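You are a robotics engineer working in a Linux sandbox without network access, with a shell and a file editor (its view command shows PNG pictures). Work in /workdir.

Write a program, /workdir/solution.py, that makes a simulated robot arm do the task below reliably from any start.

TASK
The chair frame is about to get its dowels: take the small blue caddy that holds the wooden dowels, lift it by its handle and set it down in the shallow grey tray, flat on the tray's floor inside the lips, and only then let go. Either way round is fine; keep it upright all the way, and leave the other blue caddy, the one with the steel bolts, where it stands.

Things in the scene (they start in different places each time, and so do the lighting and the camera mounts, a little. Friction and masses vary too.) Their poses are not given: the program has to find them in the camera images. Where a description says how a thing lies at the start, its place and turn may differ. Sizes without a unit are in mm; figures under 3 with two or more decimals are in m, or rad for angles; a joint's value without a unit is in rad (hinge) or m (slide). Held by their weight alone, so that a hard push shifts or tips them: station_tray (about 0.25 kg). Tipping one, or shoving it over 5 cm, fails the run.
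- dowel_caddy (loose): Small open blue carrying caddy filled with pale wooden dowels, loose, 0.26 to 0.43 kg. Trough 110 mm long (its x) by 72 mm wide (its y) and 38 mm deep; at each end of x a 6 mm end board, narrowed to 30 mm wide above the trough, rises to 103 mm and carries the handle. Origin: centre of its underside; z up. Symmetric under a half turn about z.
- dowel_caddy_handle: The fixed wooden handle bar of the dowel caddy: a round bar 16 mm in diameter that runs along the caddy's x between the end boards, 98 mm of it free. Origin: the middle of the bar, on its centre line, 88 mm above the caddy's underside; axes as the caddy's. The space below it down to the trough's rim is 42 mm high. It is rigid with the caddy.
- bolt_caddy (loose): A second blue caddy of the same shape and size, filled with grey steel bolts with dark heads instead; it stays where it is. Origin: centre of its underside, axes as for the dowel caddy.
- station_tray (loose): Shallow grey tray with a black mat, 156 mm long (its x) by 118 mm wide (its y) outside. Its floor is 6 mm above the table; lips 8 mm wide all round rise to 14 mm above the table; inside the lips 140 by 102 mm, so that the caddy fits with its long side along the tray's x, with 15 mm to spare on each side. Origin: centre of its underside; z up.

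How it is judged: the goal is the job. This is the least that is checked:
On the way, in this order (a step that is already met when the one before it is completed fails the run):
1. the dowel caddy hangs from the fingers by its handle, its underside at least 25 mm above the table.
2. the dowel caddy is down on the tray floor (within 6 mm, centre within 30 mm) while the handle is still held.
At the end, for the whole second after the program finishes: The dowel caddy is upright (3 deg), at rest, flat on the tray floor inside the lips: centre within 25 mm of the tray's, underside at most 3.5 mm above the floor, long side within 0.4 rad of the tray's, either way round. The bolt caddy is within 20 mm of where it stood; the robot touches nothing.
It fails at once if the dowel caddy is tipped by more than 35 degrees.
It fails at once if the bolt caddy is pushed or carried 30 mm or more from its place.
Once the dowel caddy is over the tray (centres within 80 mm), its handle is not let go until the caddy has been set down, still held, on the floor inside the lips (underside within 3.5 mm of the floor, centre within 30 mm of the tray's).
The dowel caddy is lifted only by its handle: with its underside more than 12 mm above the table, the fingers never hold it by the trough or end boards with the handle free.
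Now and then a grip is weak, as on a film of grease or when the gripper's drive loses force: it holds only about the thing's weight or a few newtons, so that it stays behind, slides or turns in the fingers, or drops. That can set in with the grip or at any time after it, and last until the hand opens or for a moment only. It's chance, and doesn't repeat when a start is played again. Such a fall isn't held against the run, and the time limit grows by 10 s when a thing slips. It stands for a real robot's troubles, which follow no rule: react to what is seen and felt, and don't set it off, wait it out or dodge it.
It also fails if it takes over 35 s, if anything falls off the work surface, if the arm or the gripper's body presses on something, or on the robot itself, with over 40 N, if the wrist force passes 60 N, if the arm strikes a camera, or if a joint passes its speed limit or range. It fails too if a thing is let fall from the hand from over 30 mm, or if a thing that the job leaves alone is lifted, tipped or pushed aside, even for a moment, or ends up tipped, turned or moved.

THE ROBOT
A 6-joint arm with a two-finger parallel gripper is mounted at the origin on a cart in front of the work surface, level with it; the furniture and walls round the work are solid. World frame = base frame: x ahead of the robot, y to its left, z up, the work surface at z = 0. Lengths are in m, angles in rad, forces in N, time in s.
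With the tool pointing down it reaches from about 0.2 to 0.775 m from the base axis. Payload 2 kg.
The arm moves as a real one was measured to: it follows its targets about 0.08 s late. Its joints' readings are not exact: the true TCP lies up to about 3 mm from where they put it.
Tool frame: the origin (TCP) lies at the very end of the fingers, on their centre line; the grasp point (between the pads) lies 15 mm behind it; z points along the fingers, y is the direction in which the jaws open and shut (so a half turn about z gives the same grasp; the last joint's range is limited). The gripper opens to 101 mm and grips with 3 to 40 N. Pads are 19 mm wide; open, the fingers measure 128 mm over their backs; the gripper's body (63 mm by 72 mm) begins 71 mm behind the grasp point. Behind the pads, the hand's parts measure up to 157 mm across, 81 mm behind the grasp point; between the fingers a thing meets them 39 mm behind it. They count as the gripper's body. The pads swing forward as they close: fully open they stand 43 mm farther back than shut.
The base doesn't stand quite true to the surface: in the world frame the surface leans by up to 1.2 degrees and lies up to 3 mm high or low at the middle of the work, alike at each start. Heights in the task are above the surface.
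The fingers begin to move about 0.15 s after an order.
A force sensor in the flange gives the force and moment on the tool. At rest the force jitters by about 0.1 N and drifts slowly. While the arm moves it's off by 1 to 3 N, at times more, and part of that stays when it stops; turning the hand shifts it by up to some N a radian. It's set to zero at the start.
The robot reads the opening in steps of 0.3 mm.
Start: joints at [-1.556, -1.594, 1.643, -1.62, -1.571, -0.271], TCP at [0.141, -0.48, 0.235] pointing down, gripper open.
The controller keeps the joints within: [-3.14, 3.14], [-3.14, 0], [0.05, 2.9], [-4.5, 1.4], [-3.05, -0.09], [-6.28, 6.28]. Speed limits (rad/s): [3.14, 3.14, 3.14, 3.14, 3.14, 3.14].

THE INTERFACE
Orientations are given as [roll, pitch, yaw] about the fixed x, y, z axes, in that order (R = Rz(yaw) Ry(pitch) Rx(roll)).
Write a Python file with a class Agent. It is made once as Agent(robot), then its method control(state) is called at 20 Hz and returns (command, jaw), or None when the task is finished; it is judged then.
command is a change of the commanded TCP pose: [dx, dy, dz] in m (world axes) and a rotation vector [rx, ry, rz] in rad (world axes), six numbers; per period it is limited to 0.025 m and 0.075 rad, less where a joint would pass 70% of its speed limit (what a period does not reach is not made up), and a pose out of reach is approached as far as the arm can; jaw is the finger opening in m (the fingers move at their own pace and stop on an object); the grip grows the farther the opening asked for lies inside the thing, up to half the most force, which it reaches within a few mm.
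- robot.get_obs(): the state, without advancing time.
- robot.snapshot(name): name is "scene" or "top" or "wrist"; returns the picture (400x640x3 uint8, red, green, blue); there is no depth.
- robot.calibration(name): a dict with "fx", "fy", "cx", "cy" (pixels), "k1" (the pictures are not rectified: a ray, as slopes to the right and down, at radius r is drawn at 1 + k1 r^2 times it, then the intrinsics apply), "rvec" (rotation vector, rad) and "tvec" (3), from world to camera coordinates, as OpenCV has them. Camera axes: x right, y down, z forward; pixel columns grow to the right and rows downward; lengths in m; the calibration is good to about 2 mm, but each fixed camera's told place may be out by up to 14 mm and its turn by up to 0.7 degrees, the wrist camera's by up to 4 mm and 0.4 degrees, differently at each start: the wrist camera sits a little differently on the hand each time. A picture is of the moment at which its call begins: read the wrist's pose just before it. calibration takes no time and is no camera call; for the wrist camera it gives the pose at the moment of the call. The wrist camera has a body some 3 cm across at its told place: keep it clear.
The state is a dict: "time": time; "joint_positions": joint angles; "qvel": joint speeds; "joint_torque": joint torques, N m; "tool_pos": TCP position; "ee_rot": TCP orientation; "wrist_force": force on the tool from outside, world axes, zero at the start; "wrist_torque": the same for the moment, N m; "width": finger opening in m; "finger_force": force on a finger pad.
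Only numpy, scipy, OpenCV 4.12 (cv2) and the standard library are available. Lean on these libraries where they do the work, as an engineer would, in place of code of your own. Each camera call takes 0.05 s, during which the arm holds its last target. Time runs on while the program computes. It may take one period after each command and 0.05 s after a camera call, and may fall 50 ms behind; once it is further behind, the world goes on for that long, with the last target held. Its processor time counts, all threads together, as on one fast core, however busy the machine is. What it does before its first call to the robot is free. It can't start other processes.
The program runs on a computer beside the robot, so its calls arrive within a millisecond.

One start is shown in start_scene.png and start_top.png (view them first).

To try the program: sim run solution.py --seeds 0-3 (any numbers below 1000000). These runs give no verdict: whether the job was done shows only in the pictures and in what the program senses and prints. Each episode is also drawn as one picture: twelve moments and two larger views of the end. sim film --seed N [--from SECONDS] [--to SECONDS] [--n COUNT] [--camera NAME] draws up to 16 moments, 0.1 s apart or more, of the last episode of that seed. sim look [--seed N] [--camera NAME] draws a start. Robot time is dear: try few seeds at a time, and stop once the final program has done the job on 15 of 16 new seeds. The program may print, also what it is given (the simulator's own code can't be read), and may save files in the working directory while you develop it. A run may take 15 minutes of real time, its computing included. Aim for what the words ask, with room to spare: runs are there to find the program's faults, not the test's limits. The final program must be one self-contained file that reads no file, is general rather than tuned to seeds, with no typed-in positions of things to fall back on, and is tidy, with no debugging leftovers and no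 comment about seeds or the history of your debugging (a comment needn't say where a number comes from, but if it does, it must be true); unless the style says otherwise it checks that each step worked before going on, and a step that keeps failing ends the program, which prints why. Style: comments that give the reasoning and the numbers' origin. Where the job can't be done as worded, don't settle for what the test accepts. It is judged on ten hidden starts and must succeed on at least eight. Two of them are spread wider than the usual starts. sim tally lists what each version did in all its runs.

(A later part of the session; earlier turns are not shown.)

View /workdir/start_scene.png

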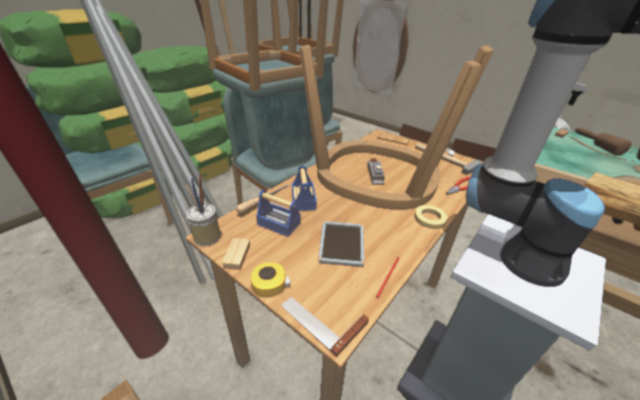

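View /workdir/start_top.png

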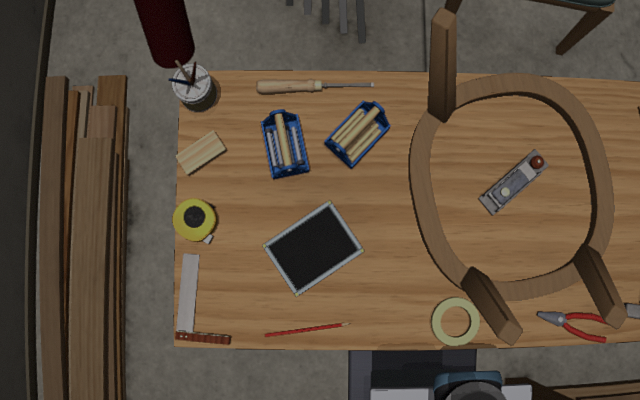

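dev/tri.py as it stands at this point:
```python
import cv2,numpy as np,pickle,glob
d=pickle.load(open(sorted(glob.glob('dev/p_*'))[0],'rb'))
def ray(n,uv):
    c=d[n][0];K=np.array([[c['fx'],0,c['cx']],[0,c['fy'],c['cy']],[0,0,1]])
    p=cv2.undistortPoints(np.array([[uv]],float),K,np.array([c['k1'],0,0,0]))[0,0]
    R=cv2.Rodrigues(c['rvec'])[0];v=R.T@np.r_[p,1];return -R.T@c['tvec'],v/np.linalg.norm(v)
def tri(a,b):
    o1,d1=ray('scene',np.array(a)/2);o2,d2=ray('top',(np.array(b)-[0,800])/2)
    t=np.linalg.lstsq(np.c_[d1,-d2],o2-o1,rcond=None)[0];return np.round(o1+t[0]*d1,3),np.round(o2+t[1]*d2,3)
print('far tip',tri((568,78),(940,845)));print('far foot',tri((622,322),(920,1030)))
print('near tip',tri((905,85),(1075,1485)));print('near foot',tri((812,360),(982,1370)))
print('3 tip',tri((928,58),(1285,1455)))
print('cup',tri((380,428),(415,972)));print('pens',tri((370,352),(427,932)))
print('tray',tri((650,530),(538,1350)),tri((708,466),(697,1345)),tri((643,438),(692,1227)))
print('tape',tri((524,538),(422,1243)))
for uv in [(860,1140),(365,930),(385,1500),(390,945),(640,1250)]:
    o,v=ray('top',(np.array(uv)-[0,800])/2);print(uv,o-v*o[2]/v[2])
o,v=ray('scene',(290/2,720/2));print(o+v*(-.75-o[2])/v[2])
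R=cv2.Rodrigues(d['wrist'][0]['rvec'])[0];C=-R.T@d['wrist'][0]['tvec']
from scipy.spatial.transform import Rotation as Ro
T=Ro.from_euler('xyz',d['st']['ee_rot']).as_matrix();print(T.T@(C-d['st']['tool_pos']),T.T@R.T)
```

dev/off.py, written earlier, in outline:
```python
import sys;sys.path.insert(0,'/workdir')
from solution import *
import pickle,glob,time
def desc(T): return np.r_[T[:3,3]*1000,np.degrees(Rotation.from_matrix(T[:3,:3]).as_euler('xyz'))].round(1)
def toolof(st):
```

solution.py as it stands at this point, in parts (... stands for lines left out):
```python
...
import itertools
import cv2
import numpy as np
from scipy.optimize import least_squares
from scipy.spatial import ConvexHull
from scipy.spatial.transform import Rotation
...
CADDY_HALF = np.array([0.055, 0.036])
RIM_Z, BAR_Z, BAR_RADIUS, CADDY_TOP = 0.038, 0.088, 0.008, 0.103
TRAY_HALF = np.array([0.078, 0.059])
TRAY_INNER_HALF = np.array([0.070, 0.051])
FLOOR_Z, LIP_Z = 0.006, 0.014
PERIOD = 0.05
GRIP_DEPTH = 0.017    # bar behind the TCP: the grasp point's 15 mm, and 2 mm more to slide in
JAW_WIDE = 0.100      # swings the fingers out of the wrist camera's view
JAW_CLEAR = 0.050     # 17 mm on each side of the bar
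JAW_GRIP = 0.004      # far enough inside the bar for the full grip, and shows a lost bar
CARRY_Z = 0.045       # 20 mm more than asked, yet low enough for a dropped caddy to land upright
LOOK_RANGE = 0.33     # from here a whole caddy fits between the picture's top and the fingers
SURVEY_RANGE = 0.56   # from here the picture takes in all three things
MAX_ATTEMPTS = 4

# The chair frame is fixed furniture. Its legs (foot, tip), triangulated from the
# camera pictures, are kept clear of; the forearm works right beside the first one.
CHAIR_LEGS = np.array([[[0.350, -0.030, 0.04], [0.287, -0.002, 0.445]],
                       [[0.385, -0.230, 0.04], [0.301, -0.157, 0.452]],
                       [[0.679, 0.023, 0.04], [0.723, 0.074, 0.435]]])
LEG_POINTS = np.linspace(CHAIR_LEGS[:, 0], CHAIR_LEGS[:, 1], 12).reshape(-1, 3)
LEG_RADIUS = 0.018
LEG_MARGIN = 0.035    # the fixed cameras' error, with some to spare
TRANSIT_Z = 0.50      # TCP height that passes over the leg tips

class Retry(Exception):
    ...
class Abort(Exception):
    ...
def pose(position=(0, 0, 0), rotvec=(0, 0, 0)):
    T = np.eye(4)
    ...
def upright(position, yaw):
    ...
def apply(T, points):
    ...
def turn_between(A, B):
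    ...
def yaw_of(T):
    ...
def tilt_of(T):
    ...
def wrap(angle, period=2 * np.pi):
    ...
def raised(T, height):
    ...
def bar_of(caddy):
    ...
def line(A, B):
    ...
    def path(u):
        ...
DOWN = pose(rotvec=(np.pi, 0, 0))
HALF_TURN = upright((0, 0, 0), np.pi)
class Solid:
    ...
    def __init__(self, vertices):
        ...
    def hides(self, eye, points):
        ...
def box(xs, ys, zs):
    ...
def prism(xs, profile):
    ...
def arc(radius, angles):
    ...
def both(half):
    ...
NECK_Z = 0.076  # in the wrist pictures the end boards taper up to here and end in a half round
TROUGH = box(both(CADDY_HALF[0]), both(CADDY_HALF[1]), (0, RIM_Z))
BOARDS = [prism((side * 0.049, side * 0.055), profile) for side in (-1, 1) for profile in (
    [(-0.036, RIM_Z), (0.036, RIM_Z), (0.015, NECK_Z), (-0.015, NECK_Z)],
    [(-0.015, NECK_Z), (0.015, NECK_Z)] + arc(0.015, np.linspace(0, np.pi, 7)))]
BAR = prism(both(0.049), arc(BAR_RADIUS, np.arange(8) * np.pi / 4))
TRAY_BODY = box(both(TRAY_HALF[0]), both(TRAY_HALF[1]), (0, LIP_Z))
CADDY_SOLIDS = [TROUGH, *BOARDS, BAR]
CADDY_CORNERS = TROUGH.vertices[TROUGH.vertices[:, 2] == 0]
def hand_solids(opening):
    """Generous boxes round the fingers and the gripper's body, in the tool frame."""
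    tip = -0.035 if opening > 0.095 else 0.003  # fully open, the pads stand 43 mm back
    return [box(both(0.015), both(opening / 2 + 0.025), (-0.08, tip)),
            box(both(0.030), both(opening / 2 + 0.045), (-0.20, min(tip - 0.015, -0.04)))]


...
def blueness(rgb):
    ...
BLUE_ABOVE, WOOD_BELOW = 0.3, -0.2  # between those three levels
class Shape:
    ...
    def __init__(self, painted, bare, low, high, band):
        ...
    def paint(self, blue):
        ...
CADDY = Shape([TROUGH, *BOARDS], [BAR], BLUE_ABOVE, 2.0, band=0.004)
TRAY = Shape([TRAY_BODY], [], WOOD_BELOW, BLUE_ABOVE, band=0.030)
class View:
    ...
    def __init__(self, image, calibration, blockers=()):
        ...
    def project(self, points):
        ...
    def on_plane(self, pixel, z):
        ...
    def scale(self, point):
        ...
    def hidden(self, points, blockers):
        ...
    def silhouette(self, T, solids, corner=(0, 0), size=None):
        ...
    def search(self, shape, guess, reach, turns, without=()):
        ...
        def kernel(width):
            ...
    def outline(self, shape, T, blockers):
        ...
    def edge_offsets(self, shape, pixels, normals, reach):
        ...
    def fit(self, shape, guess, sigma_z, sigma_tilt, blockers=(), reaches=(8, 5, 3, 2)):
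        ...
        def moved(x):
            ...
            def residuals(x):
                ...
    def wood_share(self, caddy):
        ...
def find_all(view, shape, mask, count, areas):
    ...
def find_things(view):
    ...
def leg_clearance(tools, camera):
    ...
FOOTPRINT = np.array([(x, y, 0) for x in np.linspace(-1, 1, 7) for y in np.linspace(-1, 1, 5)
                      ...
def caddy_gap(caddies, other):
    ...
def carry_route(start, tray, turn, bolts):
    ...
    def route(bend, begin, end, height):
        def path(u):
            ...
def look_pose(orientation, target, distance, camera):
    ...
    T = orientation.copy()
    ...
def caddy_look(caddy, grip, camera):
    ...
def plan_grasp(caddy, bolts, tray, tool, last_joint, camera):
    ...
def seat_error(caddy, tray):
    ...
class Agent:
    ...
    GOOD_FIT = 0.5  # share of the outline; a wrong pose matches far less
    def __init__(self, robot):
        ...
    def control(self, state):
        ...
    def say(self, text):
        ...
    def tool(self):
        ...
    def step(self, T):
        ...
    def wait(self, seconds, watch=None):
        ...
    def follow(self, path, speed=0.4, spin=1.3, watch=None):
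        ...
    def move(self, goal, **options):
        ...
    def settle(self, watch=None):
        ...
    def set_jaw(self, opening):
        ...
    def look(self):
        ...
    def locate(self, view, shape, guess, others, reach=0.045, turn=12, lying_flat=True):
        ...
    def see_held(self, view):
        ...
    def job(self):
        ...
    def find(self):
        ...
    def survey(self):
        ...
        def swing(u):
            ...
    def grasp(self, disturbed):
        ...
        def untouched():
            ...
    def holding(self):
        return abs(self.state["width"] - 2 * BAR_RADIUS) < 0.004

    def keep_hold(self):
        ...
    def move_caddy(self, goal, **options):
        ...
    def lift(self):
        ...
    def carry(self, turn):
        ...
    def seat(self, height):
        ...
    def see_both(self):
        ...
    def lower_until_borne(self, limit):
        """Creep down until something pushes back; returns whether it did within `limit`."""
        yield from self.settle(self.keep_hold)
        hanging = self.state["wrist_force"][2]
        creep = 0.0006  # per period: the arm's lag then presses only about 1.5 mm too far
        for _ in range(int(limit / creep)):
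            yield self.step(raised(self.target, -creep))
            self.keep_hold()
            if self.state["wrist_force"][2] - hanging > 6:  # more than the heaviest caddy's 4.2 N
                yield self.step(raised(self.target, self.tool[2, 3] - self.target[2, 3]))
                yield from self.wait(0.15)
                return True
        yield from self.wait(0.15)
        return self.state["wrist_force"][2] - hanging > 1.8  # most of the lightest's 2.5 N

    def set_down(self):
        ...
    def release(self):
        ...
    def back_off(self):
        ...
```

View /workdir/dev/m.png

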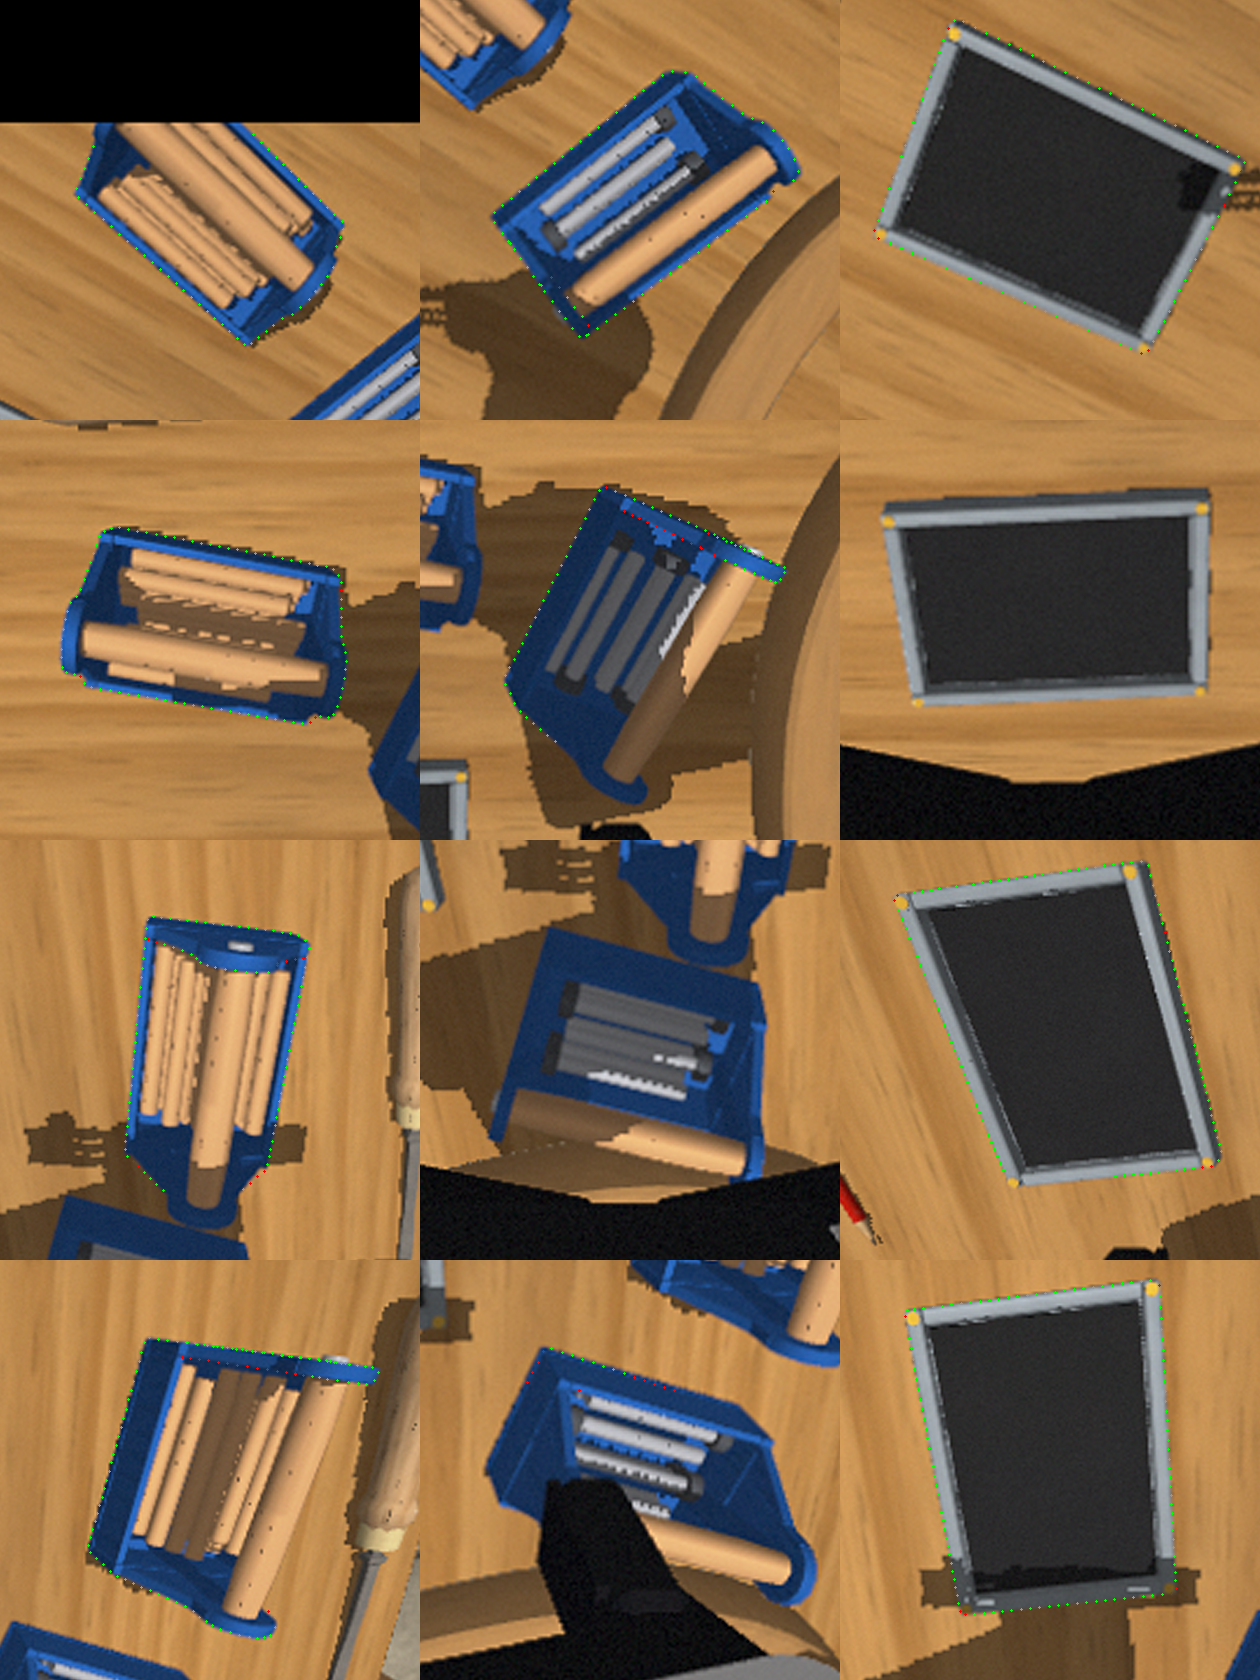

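```bash
cd /workdir; python3 - <<'E'
s=open('solution.py').read()
s=s.replace('''    tip = -0.035 if opening > 0.095 else 0.003  # fully open, the pads stand 43 mm back
    return [box(both(0.015), both(opening / 2 + 0.025), (-0.08, tip)),
            box(both(0.030), both(opening / 2 + 0.045), (-0.20, min(tip - 0.015, -0.04)))]''','''    tip = -0.038 if opening > 0.095 else 0.003  # fully open, the pads stand 43 mm back
    return [box(both(0.012), both(opening / 2 + 0.022), (-0.08, tip)),
            box(both(0.020), both(opening / 2 + 0.045), (-0.20, tip - 0.035))]''')
open('solution.py','w').write(s)
E
cat >> dev/tri.py <<'E'
o,v=ray('top',(np.array((1212,1318))-[0,800])/2);print('foot2',o+v*(.04-o[2])/v[2])
E
python3 dev/tri.py | tail -1
cat > dev/legs.py <<'E'
from off import *
S,L=pickle.load(open(sorted(glob.glob('dev/q_*'))[-1],'rb'))
ims=[]
for n,c,im,st in [s for s in S if s[0]=='wrist'][:4]:
    v=View(im,c);im=im[...,::-1].copy()
    for p in v.project(LEG_POINTS): cv2.circle(im,tuple(np.clip(p,-999,999).astype(int)),2,(0,255,0),-1)
    ims.append(im)
cv2.imwrite('dev/m.png',np.vstack([np.hstack(ims[:2]),np.hstack(ims[2:])]))
E
python3 dev/legs.py
cat > dev/tail.py <<'E'

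import pickle, time as _t
np.set_printoptions(precision=4,suppress=True,linewidth=200)
def desc(T): return np.r_[T[:3,3]*1000,np.degrees(Rotation.from_matrix(T[:3,:3]).as_euler('xyz'))].round(1)
_Base=Agent; _fit=View.fit; _plan=plan_grasp; FITS=[]; NOW=[0]
def fit(self,shape,guess,sz,st,blockers=(),reaches=(8,5,3,2)):
    q,T=_fit(self,shape,guess,sz,st,blockers,reaches)
    FITS.append((NOW[0],self.raw,shape is CADDY,guess,T,q,[b[0] for b in blockers]))
    if VERBOSE: print('   %.2f'%NOW[0],'C' if shape is CADDY else 'T','%.2f'%q,desc(T))
    return q,T
View.fit=fit
def plan_grasp(*a):
    g,t=_plan(*a); print('   plan',desc(g@DOWN),round(np.degrees(t))); return g,t
class Agent(_Base):
    def __init__(s,r): super().__init__(r); s.log=[]
    def look(s):
        v=super().look(); NOW[0]=s.state['time']; v.raw=(v.rgb.astype(np.uint8),s.robot.calibration('wrist'),s.state); return v
    def control(s,st):
        r=super().control(st); g=s.steps; names=[]
        while g is not None and g.gi_frame: names.append(g.gi_code.co_name); g=g.gi_yieldfrom
        s.log.append((st,s.target,s.jaw,'/'.join(names[1:])))
        if r is None:
            Ts=np.array([l[1] for l in s.log]); fn='/workdir/dev/r_%d.pkl'%int(_t.time()*1000)
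            print('   min leg gap %.3f'%leg_clearance(Ts,s.camera).min(),'final in tray',desc(np.linalg.inv(s.tray)@FITS[-1][4]) if FITS else None,fn[13:])
            pickle.dump((s.log,FITS),open(fn,'wb'))
        return r
E
cat > dev/mk.sh <<'E'
cd /workdir; (cat solution.py; echo "VERBOSE=${1:-1}"; cat dev/tail.py) > dev/logged.py
E
sh dev/mk.sh; sim run dev/logged.py --seeds 0
```

View /workdir/dev/m.png

```text
foot2 [ 0.40434917 -0.26177184  0.04      ]
seed 0: ran (16.75 s, 0.1 s of it while the program computed)
  peaks (forces smoothed over 0.04 s; joint_speed as a share of its limit): {'wrist_N': 11.33, 'joint_speed': 0.51}
  printed:
       4.55 C 0.89 [626.3 309.5   1.   -0.1  -0.6  79.5]
       4.60 C 1.00 [578.8 168.7  -1.7   0.1   0.1 -21.5]
       4.65 T 0.92 [430.5 317.   -0.4   0.4   0.2 -87.6]
       plan [ 0.  0. 71. -0.  0.  0.] 13
       6.40 C 0.85 [627.  306.5   2.1   0.1  -0.6  79.5]
       9.70 C 0.88 [626.9 305.8  45.1   0.2  -0.   79.6]
       11.80 C 0.88 [430.2 317.1  44.8   0.1  -0.   92.4]
       11.80 T 0.98 [433.4 312.5   1.1   0.4   0.2 -87.6]
       13.90 C 0.88 [432.8 312.4   8.6   0.   -0.1  92.3]
       13.90 T 0.99 [433.5 312.6   1.3   0.4   0.3 -87.6]
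       15.40 C 0.91 [432.5 312.5   8.5   0.2  -0.2  92.2]
    15.40 s: done: the dowel caddy stands in the tray
       min leg gap 0.034 final in tray [  0.1  -1.    7.2   0.6   0.1 179.8] r_1799213889538.pkl
seed 0 drawn, picture: /workdir/pics/film_3_0.png
1 run
```

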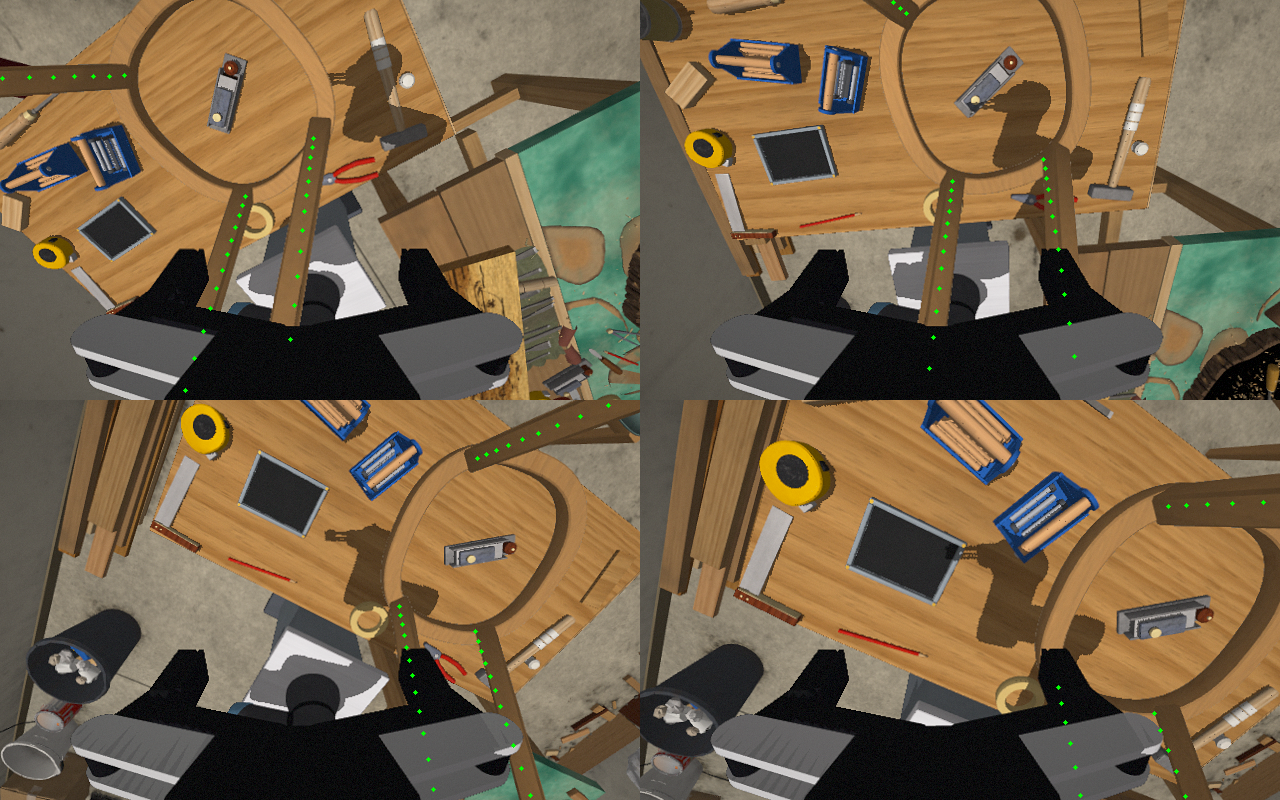

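View /workdir/pics/film_3_0.png

```bash
cd /workdir; sed -i 's/\[0.385, -0.230, 0.04\]/[0.400, -0.262, 0.04]/' solution.py
cat > dev/tr.py <<'E'
from off import *
f=sys.argv[1] if sys.argv[1]!='-' else sorted(glob.glob('dev/r_*'))[-1]
L,F=pickle.load(open(f,'rb'));a,b=map(float,sys.argv[2:4]);k=int(sys.argv[4]) if len(sys.argv)>4 else 1
for st,T,j,n in [l for l in L if a<=l[0]['time']<=b][::k]: print('%.2f'%st['time'],(st['tool_pos']*1000).round(1),'%.1f'%(T[2,3]*1000),st['wrist_force'].round(1),'w%.1f f%.1f'%(st['width']*1000,st['finger_force']),n[:40])
ims=[]
for t,(im,c,st),isC,g,T,q,bl in F:
    if a<=t<=b: ims.append(draw(View(im,c,[(toolof(st),hand_solids(st['width']))]),CADDY if isC else TRAY,T,[(B,CADDY_SOLIDS) for B in bl]))
while len(ims)%3 or not ims: ims.append(np.zeros((420,420,3),np.uint8))
cv2.imwrite('dev/m.png',np.vstack([np.hstack(ims[i:i+3]) for i in range(0,len(ims),3)]))
E
python3 dev/tr.py - 6.3 15.5 | awk '($1>8.1&&$1<9.8)||($1>12.8&&$1<14.7)'
```

View /workdir/dev/m.png

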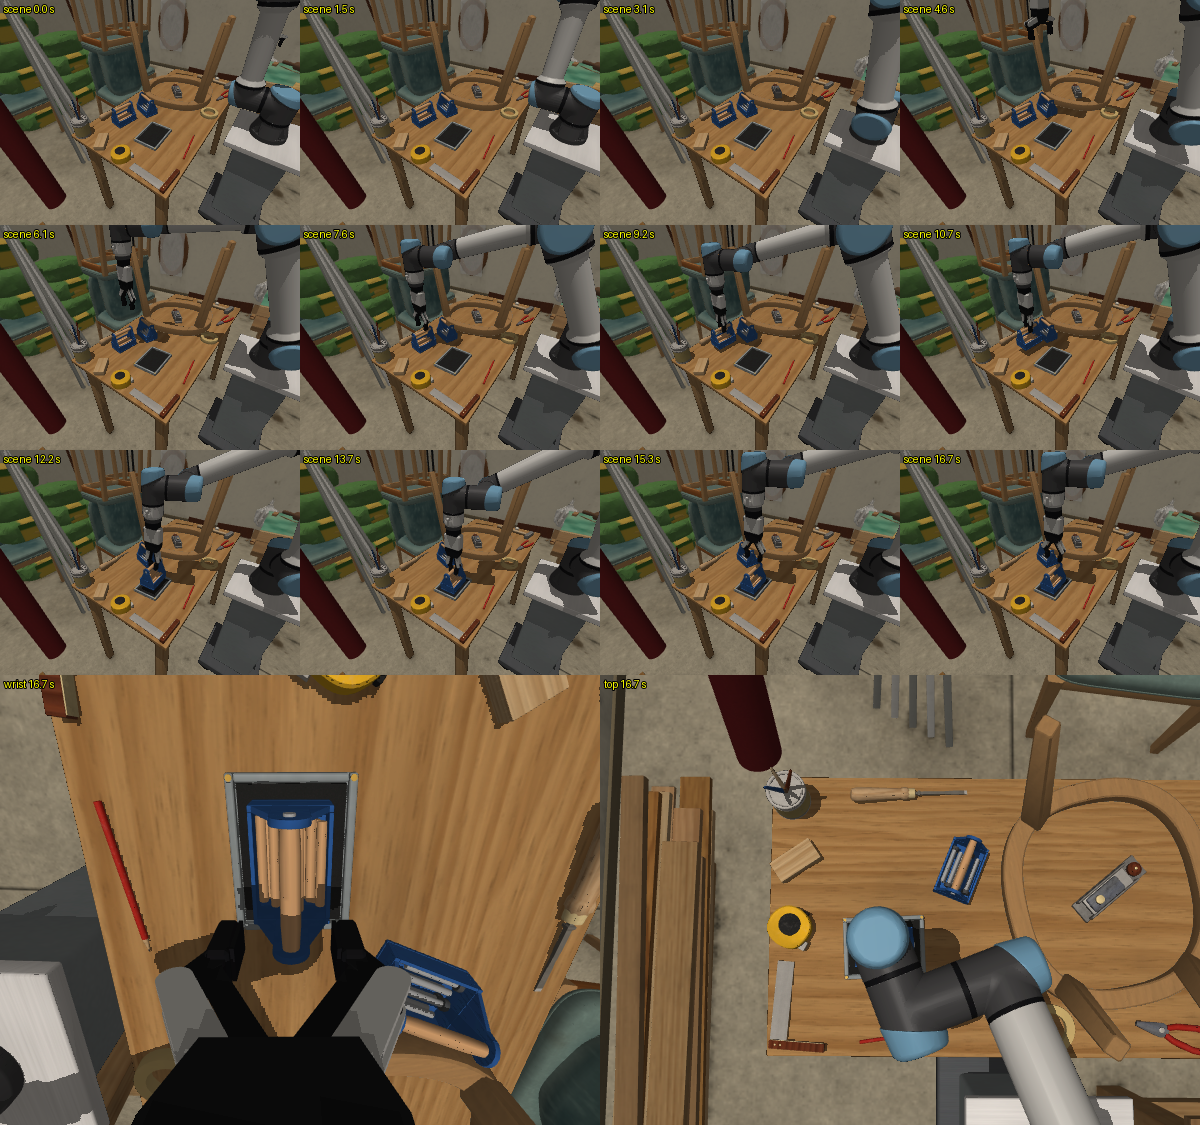

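```text
8.15 [627.  305.5  73.1] 73.1 [ -4.8 -10.1   0.3] w50.0 f0.0 grasp/wait
8.20 [627.  305.6  73.1] 73.1 [ -4.6 -10.4   0.3] w50.0 f0.0 grasp/set_jaw/wait
8.25 [627.  305.6  73.1] 73.1 [ -4.8 -10.5   0.6] w50.0 f0.0 grasp/set_jaw/wait
8.30 [627.  305.6  73.1] 73.1 [ -4.6 -10.3   0.3] w50.0 f0.0 grasp/set_jaw/wait
8.35 [627.1 305.6  73.2] 73.1 [ -4.9 -10.5   0.7] w50.0 f0.0 grasp/set_jaw/wait
8.40 [627.1 305.6  73.2] 73.1 [ -4.8 -10.5   0.2] w44.9 f0.0 grasp/set_jaw/wait
8.45 [627.1 305.6  73.2] 73.1 [ -4.7 -10.2   0.5] w38.6 f0.0 grasp/set_jaw/wait
8.50 [627.1 305.6  73.2] 73.1 [ -4.6 -10.2   0.3] w32.4 f0.0 grasp/set_jaw/wait
8.55 [627.  305.6  73.2] 73.1 [ -5.  -10.4   0.2] w25.8 f0.0 grasp/set_jaw/wait
8.60 [627.1 305.6  73.2] 73.1 [ -4.8 -10.4   0.5] w19.6 f0.0 grasp/set_jaw/wait
8.65 [627.2 305.6  73.2] 73.1 [ -6.1 -11.2   5.2] w13.9 f19.0 grasp/set_jaw/wait
8.70 [627.2 305.6  73.3] 73.2 [ -4.5 -10.4   1.6] w13.9 f17.9 lift/move/follow
8.75 [627.2 305.6  73.3] 73.6 [ -4.7 -10.4   1.4] w13.9 f17.9 lift/move/follow
8.80 [627.2 305.6  73.3] 74.8 [ -4.1 -10.3   0.2] w13.9 f17.7 lift/move/follow
8.85 [627.  305.5  73.5] 76.9 [ -5.  -10.1  -2.8] w13.9 f17.5 lift/move/follow
8.90 [626.8 305.5  74.1] 80.1 [ -5.1 -10.7  -3.4] w13.9 f17.5 lift/move/follow
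8.95 [626.7 305.5  75.6] 84.2 [ -6.  -11.   -3.5] w13.9 f17.5 lift/move/follow
9.00 [626.7 305.5  78.3] 89.1 [ -5.2 -11.   -3.2] w13.9 f17.5 lift/move/follow
9.05 [626.7 305.5  81.9] 94.4 [ -5.6 -11.1  -3.8] w13.9 f17.5 lift/move/follow
9.10 [626.8 305.5  86.3] 99.6 [ -5.3 -10.5  -3.8] w13.9 f17.5 lift/move/follow
9.15 [626.8 305.5  91.4] 104.5 [ -4.4 -10.3  -3. ] w13.9 f17.5 lift/move/follow
9.20 [626.9 305.5  96.6] 108.6 [ -4.7 -11.2  -3.3] w13.9 f17.5 lift/move/follow
9.25 [626.9 305.5 101.6] 111.8 [ -4.8 -10.6  -2.6] w13.9 f17.5 lift/move/follow
9.30 [627.  305.6 106.1] 113.9 [ -4.9 -10.8  -3.1] w13.9 f17.5 lift/move/follow
9.35 [627.  305.6 109.8] 115.1 [ -4.1 -10.5  -3. ] w13.9 f17.5 lift/move/follow
9.40 [627.  305.6 112.5] 115.5 [ -5.4 -10.7  -2.4] w13.9 f17.5 lift/move/follow
9.45 [627.  305.6 114.2] 115.6 [ -5.1 -10.5  -2.7] w13.9 f17.5 lift/move/follow
9.50 [627.  305.6 115.1] 115.6 [ -4.9 -10.6  -3.3] w13.9 f17.5 lift/settle/wait
9.55 [627.  305.6 115.3] 115.6 [ -4.7 -10.7  -3.3] w13.9 f17.5 lift/settle/wait
9.60 [626.9 305.5 115.4] 115.6 [ -4.7 -10.8  -3.2] w13.9 f17.5 lift/settle/wait
9.65 [626.9 305.5 115.3] 115.6 [ -4.9 -11.   -3.2] w13.9 f17.5 lift/settle/wait
9.70 [626.9 305.5 115.3] 115.6 [ -4.9 -11.   -3.2] w13.9 f17.5 carry/move_caddy/follow
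12.85 [432.5 311.8  89.3] 84.1 [ -4.1 -11.2  -2.2] w13.9 f17.5 set_down/move_caddy/follow
12.90 [432.5 311.8  86.9] 82.9 [ -3.9 -11.2  -2.9] w13.9 f17.5 set_down/move_caddy/follow
12.95 [432.5 311.8  84.9] 82.2 [ -3.7 -11.7  -2.5] w13.9 f17.5 set_down/move_caddy/follow
13.00 [432.5 311.7  83.4] 82.0 [ -3.4 -11.4  -2.7] w13.9 f17.5 set_down/move_caddy/follow
13.05 [432.4 311.7  82.4] 82.0 [ -3.5 -11.4  -2.6] w13.9 f17.5 set_down/move_caddy/follow
13.10 [432.4 311.7  81.9] 82.0 [ -3.4 -10.9  -2.8] w13.9 f17.5 set_down/lower_until_borne/settle/wait
13.15 [432.5 311.7  81.8] 82.0 [ -3.3 -11.2  -2.4] w13.9 f17.5 set_down/lower_until_borne/settle/wait
13.20 [432.5 311.8  81.7] 82.0 [ -3.5 -11.   -2.2] w13.9 f17.5 set_down/lower_until_borne/settle/wait
13.25 [432.5 311.8  81.7] 82.0 [ -3.6 -11.1  -2.2] w13.9 f17.5 set_down/lower_until_borne/settle/wait
13.30 [432.5 311.8  81.7] 81.4 [ -3.7 -11.4  -2.7] w13.9 f17.5 set_down/lower_until_borne
13.35 [432.5 311.8  81.7] 80.8 [ -3.6 -11.2  -1.9] w13.9 f17.5 set_down/lower_until_borne
13.40 [432.6 311.8  81.4] 80.2 [ -3.9 -11.   -2.2] w13.9 f17.5 set_down/lower_until_borne
13.45 [432.5 311.8  80.9] 79.6 [ -4.3 -10.6  -2. ] w13.9 f17.5 set_down/lower_until_borne
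13.50 [432.5 311.8  80.3] 79.0 [ -4.1 -10.8  -2.4] w13.9 f17.5 set_down/lower_until_borne
13.55 [432.5 311.8  79.7] 78.4 [ -4.  -10.7  -2.5] w13.9 f17.5 set_down/lower_until_borne
13.60 [432.5 311.8  79.1] 77.8 [ -3.8 -11.2  -2.5] w13.9 f17.5 set_down/lower_until_borne
13.65 [432.6 311.8  78.5] 77.2 [ -3.6 -11.2  -0.2] w13.9 f17.8 set_down/lower_until_borne
13.70 [432.8 311.8  78.2] 78.2 [ -6.3 -12.8  10.4] w13.9 f18.9 set_down/lower_until_borne
13.75 [433.  311.9  78.2] 78.2 [ -6.7 -12.8  12. ] w13.9 f19.0 set_down/lower_until_borne/wait
13.80 [432.9 311.9  78.4] 78.2 [ -3.1 -11.3   1.3] w13.9 f17.9 set_down/lower_until_borne/wait
13.85 [432.9 311.9  78.4] 78.2 [ -2.9 -10.8   0.7] w13.9 f17.8 set_down/lower_until_borne/wait
13.90 [432.9 311.9  78.4] 78.2 [ -3.  -10.9   1. ] w13.9 f17.8 release/set_jaw/wait
14.00 [432.9 311.9  78.4] 78.2 [ -2.8 -10.8   1. ] w13.9 f17.8 release/set_jaw/wait
14.05 [432.8 311.9  78.4] 78.2 [ -3.2 -10.7   1. ] w13.9 f17.8 release/set_jaw/wait
14.10 [432.9 311.9  78.4] 78.2 [ -3.1 -10.7   1.3] w13.9 f17.8 release/set_jaw/wait
14.15 [432.7 311.8  78.3] 78.2 [ -3.9 -10.8   0.2] w19.0 f0.0 release/set_jaw/wait
14.20 [432.7 311.8  78.3] 78.2 [ -3.6 -11.    0.2] w25.3 f0.0 release/set_jaw/wait
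14.25 [432.7 311.8  78.3] 78.2 [ -3.8 -11.1   0.5] w31.5 f0.0 release/set_jaw/wait
14.30 [432.7 311.8  78.3] 78.2 [ -3.7 -11.    0.3] w38.1 f0.0 release/set_jaw/wait
14.35 [432.7 311.8  78.3] 78.2 [ -3.8 -11.2   0.4] w44.3 f0.0 release/set_jaw/wait
14.40 [432.7 311.8  78.3] 78.2 [ -3.6 -11.2   0.1] w49.7 f0.0 release/set_jaw/wait
14.45 [432.7 311.8  78.3] 78.3 [ -3.9 -11.2   0.2] w50.0 f0.0 release/move/follow
14.50 [432.7 311.8  78.3] 79.2 [ -3.8 -11.    0.1] w50.0 f0.0 release/move/follow
14.55 [432.7 311.8  78.4] 81.4 [ -3.9 -11.2  -0.1] w50.0 f0.0 release/move/follow
14.60 [432.6 311.8  78.9] 85.4 [ -3.6 -11.   -0.5] w50.0 f0.0 release/move/follow
14.65 [432.5 311.8  80.5] 91.4 [ -3.8 -11.3  -1.3] w50.0 f0.0 release/move/follow
```

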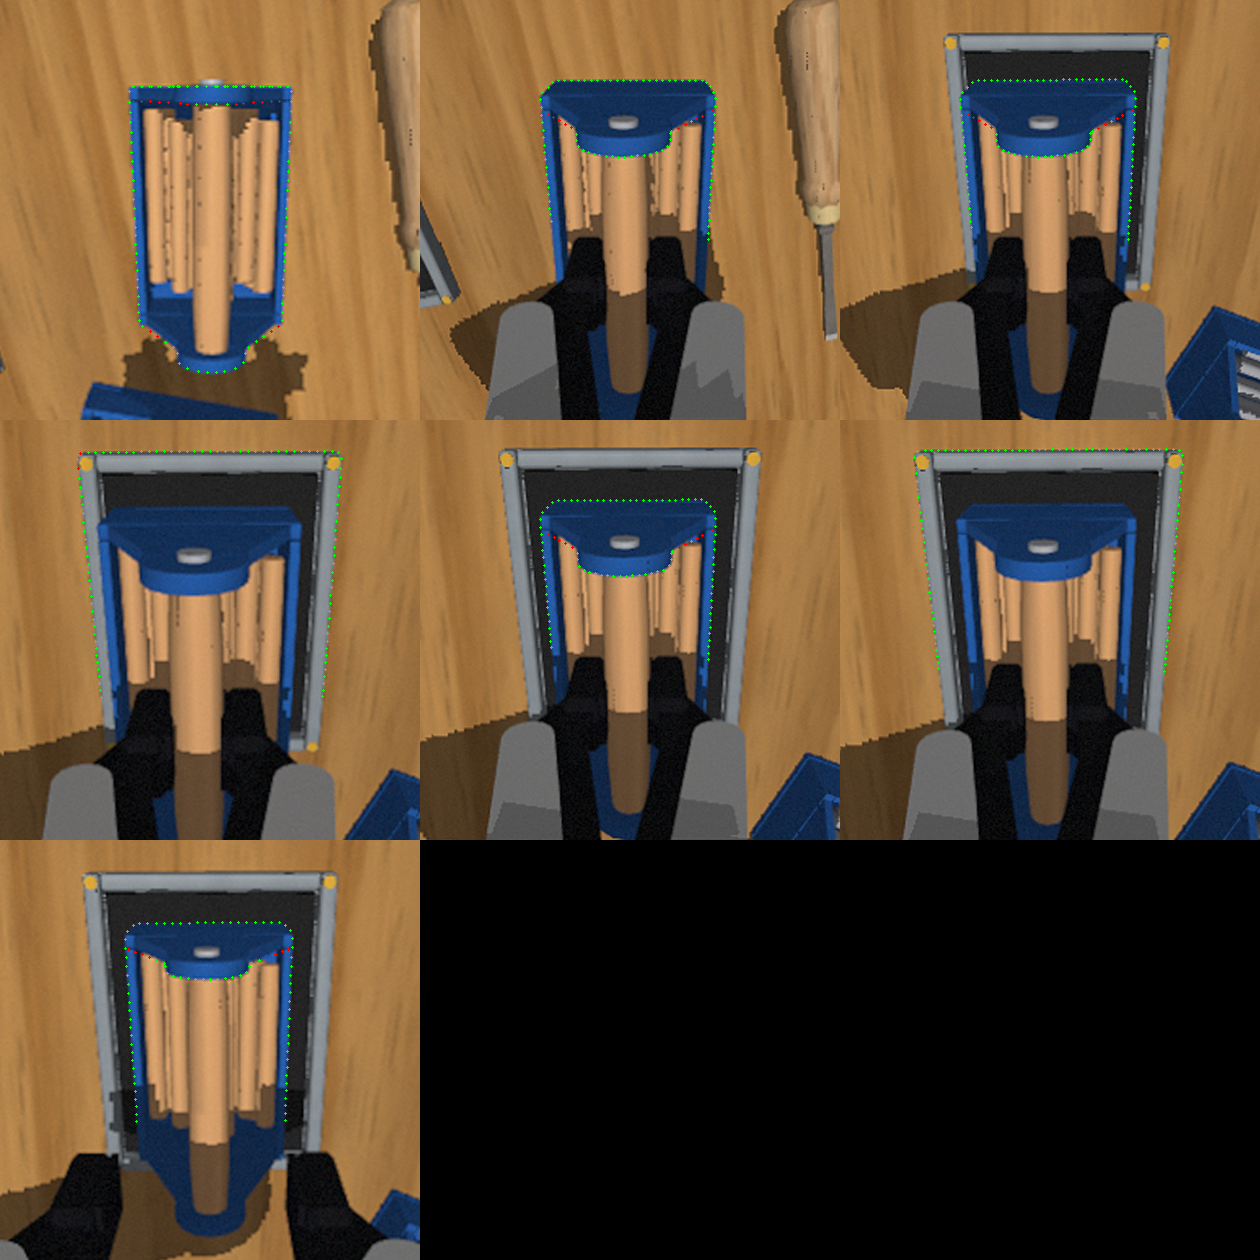

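```bash
cd /workdir; python3 - <<'E'
s=open('solution.py').read()
s=s.replace('''        return abs(self.state["width"] - 2 * BAR_RADIUS) < 0.004''','''        return 0.010 < self.state["width"] < 0.020  # squeezed, the 16 mm bar reads about 14''')
s=s.replace('''creep = 0.0006  # per period: the arm's lag then presses only about 1.5 mm too far''','''creep = 0.0004  # per period: the arm's lag then presses only about 1 mm too far''')
open('solution.py','w').write(s)
E
sh dev/mk.sh; sim run dev/logged.py --seeds 1-6
```

```text
seed 1: ran (22.57 s, 1.32 s of it while the program computed)
  peaks (forces smoothed over 0.04 s; joint_speed as a share of its limit): {'wrist_N': 1.93, 'joint_speed': 0.51}
  printed:
       4.65 C 0.73 [623.3 294.4   1.1  -0.   -0.1  78.7]
       4.70 C 0.53 [597.4 168.2  -3.6  -0.8  -0.  -10.1]
       4.80 T 0.89 [413.5 288.   -1.    0.1  -0.2 -34.2]
       plan [-2.4  0.  71.2 -0.   8.   0. ] 67
       6.62 C 0.45 [620.7 289.4   2.1   0.    0.2  78.7]
     6.62 s: attempt 1 failed: the caddy is not where it was seen
       8.43 C 0.53 [620.6 288.6   1.8  -0.1   0.6  78.8]
       8.43 T 0.95 [411.3 282.4   1.1   0.4   0.  -34.3]
       plan [-2.4  0.  71.2 -0.   8.   0. ] 67
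       9.30 C 0.48 [621.4 282.2   3.2  -3.3   3.9  78.5]
     9.30 s: attempt 2 failed: the caddy is not where it was seen
       11.00 C 0.49 [620.9 288.3   1.9  -0.7   0.7  78.7]
       11.88 C 0.49 [622.  284.1   3.8  -3.9   2.5  78.8]
       12.72 C 0.54 [620.7 289.6   2.5  -0.3   0.1  78.8]
       12.72 T 0.93 [410.9 282.1   0.4   0.5   0.  -34.3]
       plan [-2.4  0.  71.2 -0.   8.   0. ] 67
       13.80 C 0.47 [621.  281.6   3.   -2.9   4.2  78.5]
    13.80 s: attempt 3 failed: the caddy is not where it was seen
       15.55 C 0.49 [621.  288.4   1.6  -0.7   0.6  78.7]
       16.52 C 0.51 [622.  283.8   3.6  -4.1   2.5  78.6]
       16.52 T 0.95 [411.  282.3   0.6   0.6   0.1 -34.3]
       plan [-2.4  0.  71.2 -0.   8.   0. ] 67
       17.50 C 0.47 [621.3 292.2   2.8   0.   -1.2  78.9]
    17.50 s: attempt 4 failed: the caddy is not where it was seen
       19.30 C 0.50 [620.9 287.2   2.6  -0.9   1.3  78.7]
       20.23 C 0.49 [623.3 283.6   5.1  -6.3   2.2  78.8]
       21.12 C 0.56 [618.8 266.8   4.8  -4.8  12.2  79.2]
       21.12 T 0.94 [410.9 282.3   0.5   0.6   0.1 -34.3]
    21.12 s: giving up: 4 attempts failed
       min leg gap 0.051 final in tray [-0. -0.  0.  0.  0.  0.] r_1799213934766.pkl
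seed 2: ran (16.73 s, 0.08 s of it while the program computed)
  peaks (forces smoothed over 0.04 s; joint_speed as a share of its limit): {'wrist_N': 9.23, 'joint_speed': 0.51}
  printed:
       4.53 C 0.84 [521.1 304.5  -2.2   0.   -0.2 -10.5]
       4.58 C 0.85 [604.7 170.1  -0.8  -0.1   0.1 -28. ]
       4.63 T 0.90 [364.8 202.4  -2.7   0.3   0.  -83.5]
       plan [  4.7   0.   71.7  -0.  -16.    0. ] -73
       5.83 C 0.88 [521.1 305.4  -0.8   0.2   0.  -10.7]
       9.13 C 0.89 [519.8 305.8  42.5   0.4   0.3 -10.8]
       11.53 C 0.91 [364.3 202.2  41.3  -0.5  -0.  -83.3]
       11.53 T 0.93 [368.3 205.6  -2.7   0.3   0.  -83.5]
       13.88 C 1.00 [367.5 206.8   5.   -0.1   0.8 -83.7]
       13.88 T 0.93 [368.2 205.8  -2.4   0.3   0.  -83.5]
       15.38 C 1.00 [367.2 207.5   4.8  -0.1   1.6 -83.4]
    15.38 s: done: the dowel caddy stands in the tray
       min leg gap 0.049 final in tray [-1.8 -0.8  7.2 -0.4  1.6  0.1] r_1799213928688.pkl
seed 3: ran (22.62 s, 0.22 s of it while the program computed)
  peaks (forces smoothed over 0.04 s; joint_speed as a share of its limit): {'wrist_N': 10.13, 'joint_speed': 0.51}
  printed:
       4.53 C 0.88 [560.3 364.7  -1.6   0.3  -0.2  65.5]
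       4.58 C 0.95 [611.8 184.7  -1.6  -0.1   0.1 -19.6]
       4.62 T 0.90 [412.3 194.   -0.7   0.3   0.  -55.4]
       plan [-4.7  2.3 71.8  8.2 15.9  1.2] 59
       6.22 C 0.88 [559.5 362.4   2.1  -0.2  -0.1  65.3]
     8.97 s: attempt 1 failed: the bar slipped out of the fingers
       10.97 C 0.85 [556.9 366.2   2.8   0.   -0.   64. ]
       10.97 T 0.00 [412.3 194.   -0.7   0.3   0.  -55.4]
       plan [-4.7  2.3 71.8  8.2 15.9  1.2] 61
       11.82 C 0.87 [557.1 366.2   2.6  -0.1  -0.1  64. ]
       15.07 C 0.79 [556.5 366.5  45.   -0.1  -0.1  63.5]
       17.42 C 0.79 [411.9 194.1  44.6   0.1   0.  124.5]
       17.42 T 0.96 [412.2 192.    0.5   0.2   0.2 -55.4]
       19.72 C 0.79 [412.6 191.9   8.7  -0.4   0.3 124.6]
       19.72 T 0.98 [412.1 192.1   0.5   0.1   0.3 -55.4]
       21.27 C 0.84 [412.6 191.2   7.   -0.4   0.2 124.8]
    21.27 s: done: the dowel caddy stands in the tray
       min leg gap 0.037 final in tray [   1.    -0.1    6.5   -0.3    0.4 -179.9] r_1799213948357.pkl
seed 4: ran (16.56 s, 0.26 s of it while the program computed)
  peaks (forces smoothed over 0.04 s; joint_speed as a share of its limit): {'wrist_N': 7.46, 'joint_speed': 0.51}
  printed:
       4.66 C 1.00 [615.2 341.8  -4.8   0.9   0.2 -24.1]
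       4.71 C 0.89 [589.3 199.5  -5.9  -0.8   0.1  -9.3]
       4.76 T 0.88 [451.1 341.9  -5.2   0.4   0.  -83.8]
       plan [ 0.  0. 71. -0.  0.  0.] -60
       5.96 C 0.83 [615.2 340.4  -2.2   0.1   0.2 -24.1]
       9.26 C 0.73 [615.2 341.7  39.9   0.4   0.3 -24. ]
       11.46 C 0.84 [450.6 341.6  39.9  -0.1  -0.  -83.8]
       11.46 T 0.95 [453.3 340.9  -3.3   0.4   0.1 -83.9]
       13.66 C 0.86 [452.9 341.7   4.    0.2   0.6 -83.9]
       13.66 T 0.87 [453.3 340.7  -3.1   0.4   0.2 -83.7]
       15.21 C 0.88 [453.  341.7   3.6   0.2   0.7 -83.9]
    15.21 s: done: the dowel caddy stands in the tray
       min leg gap 0.046 final in tray [-1.1 -0.1  6.7 -0.2  0.5 -0.2] r_1799213928975.pkl
seed 5: ran (17.31 s, 0.31 s of it while the program computed)
  peaks (forces smoothed over 0.04 s; joint_speed as a share of its limit): {'wrist_N': 4.83, 'joint_speed': 0.51}
  printed:
       4.62 C 0.82 [487.9 177.8  -4.4   0.3   0.   86.6]
       4.67 C 0.97 [596.5 330.9  -3.7   0.5  -0.2 -42.3]
       4.72 T 0.85 [373.4 346.3  -5.    0.   -0.2 -72.3]
       plan [-6.9  0.  72.5 -0.  24.   0. ] 21
       6.64 C 0.84 [487.2 179.3  -4.1  -0.3  -0.1  86.8]
       9.94 C 0.84 [487.4 181.1  35.6  -0.4  -0.8  86.7]
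       12.04 C 0.82 [373.1 346.4  39.7   0.   -0.  107.7]
       12.04 T 0.95 [371.9 346.4  -2.5   0.2   0.2 -72.5]
       14.39 C 0.84 [372.3 346.7   4.5  -0.5  -0.2 107.5]
       14.39 T 0.94 [371.8 346.3  -2.5   0.3   0.4 -72.4]
       15.96 C 0.80 [372.4 346.6   4.3  -0.5  -0.1 107.5]
    15.96 s: done: the dowel caddy stands in the tray
       min leg gap 0.039 final in tray [ -0.2   0.7   6.8  -0.2   0.4 179.9] r_1799213943110.pkl
seed 6: ran (2.38 s, 0.33 s of it while the program computed)
  peaks (forces smoothed over 0.04 s; joint_speed as a share of its limit): {'wrist_N': 0.18, 'joint_speed': 0.0}
  printed:
     1.07 s: giving up: the top camera does not show a dowel caddy, a bolt caddy and a tray
       min leg gap 0.071 final in tray None r_1799213932560.pkl
seed 1 drawn, picture: /workdir/pics/film_9_1.png
seed 2 drawn, picture: /workdir/pics/film_9_2.png
seed 3 drawn, picture: /workdir/pics/film_9_3.png
seed 4 drawn, picture: /workdir/pics/film_9_4.png
seed 5 drawn, picture: /workdir/pics/film_9_5.png
seed 6 drawn, picture: /workdir/pics/film_9_6.png
6 run
```

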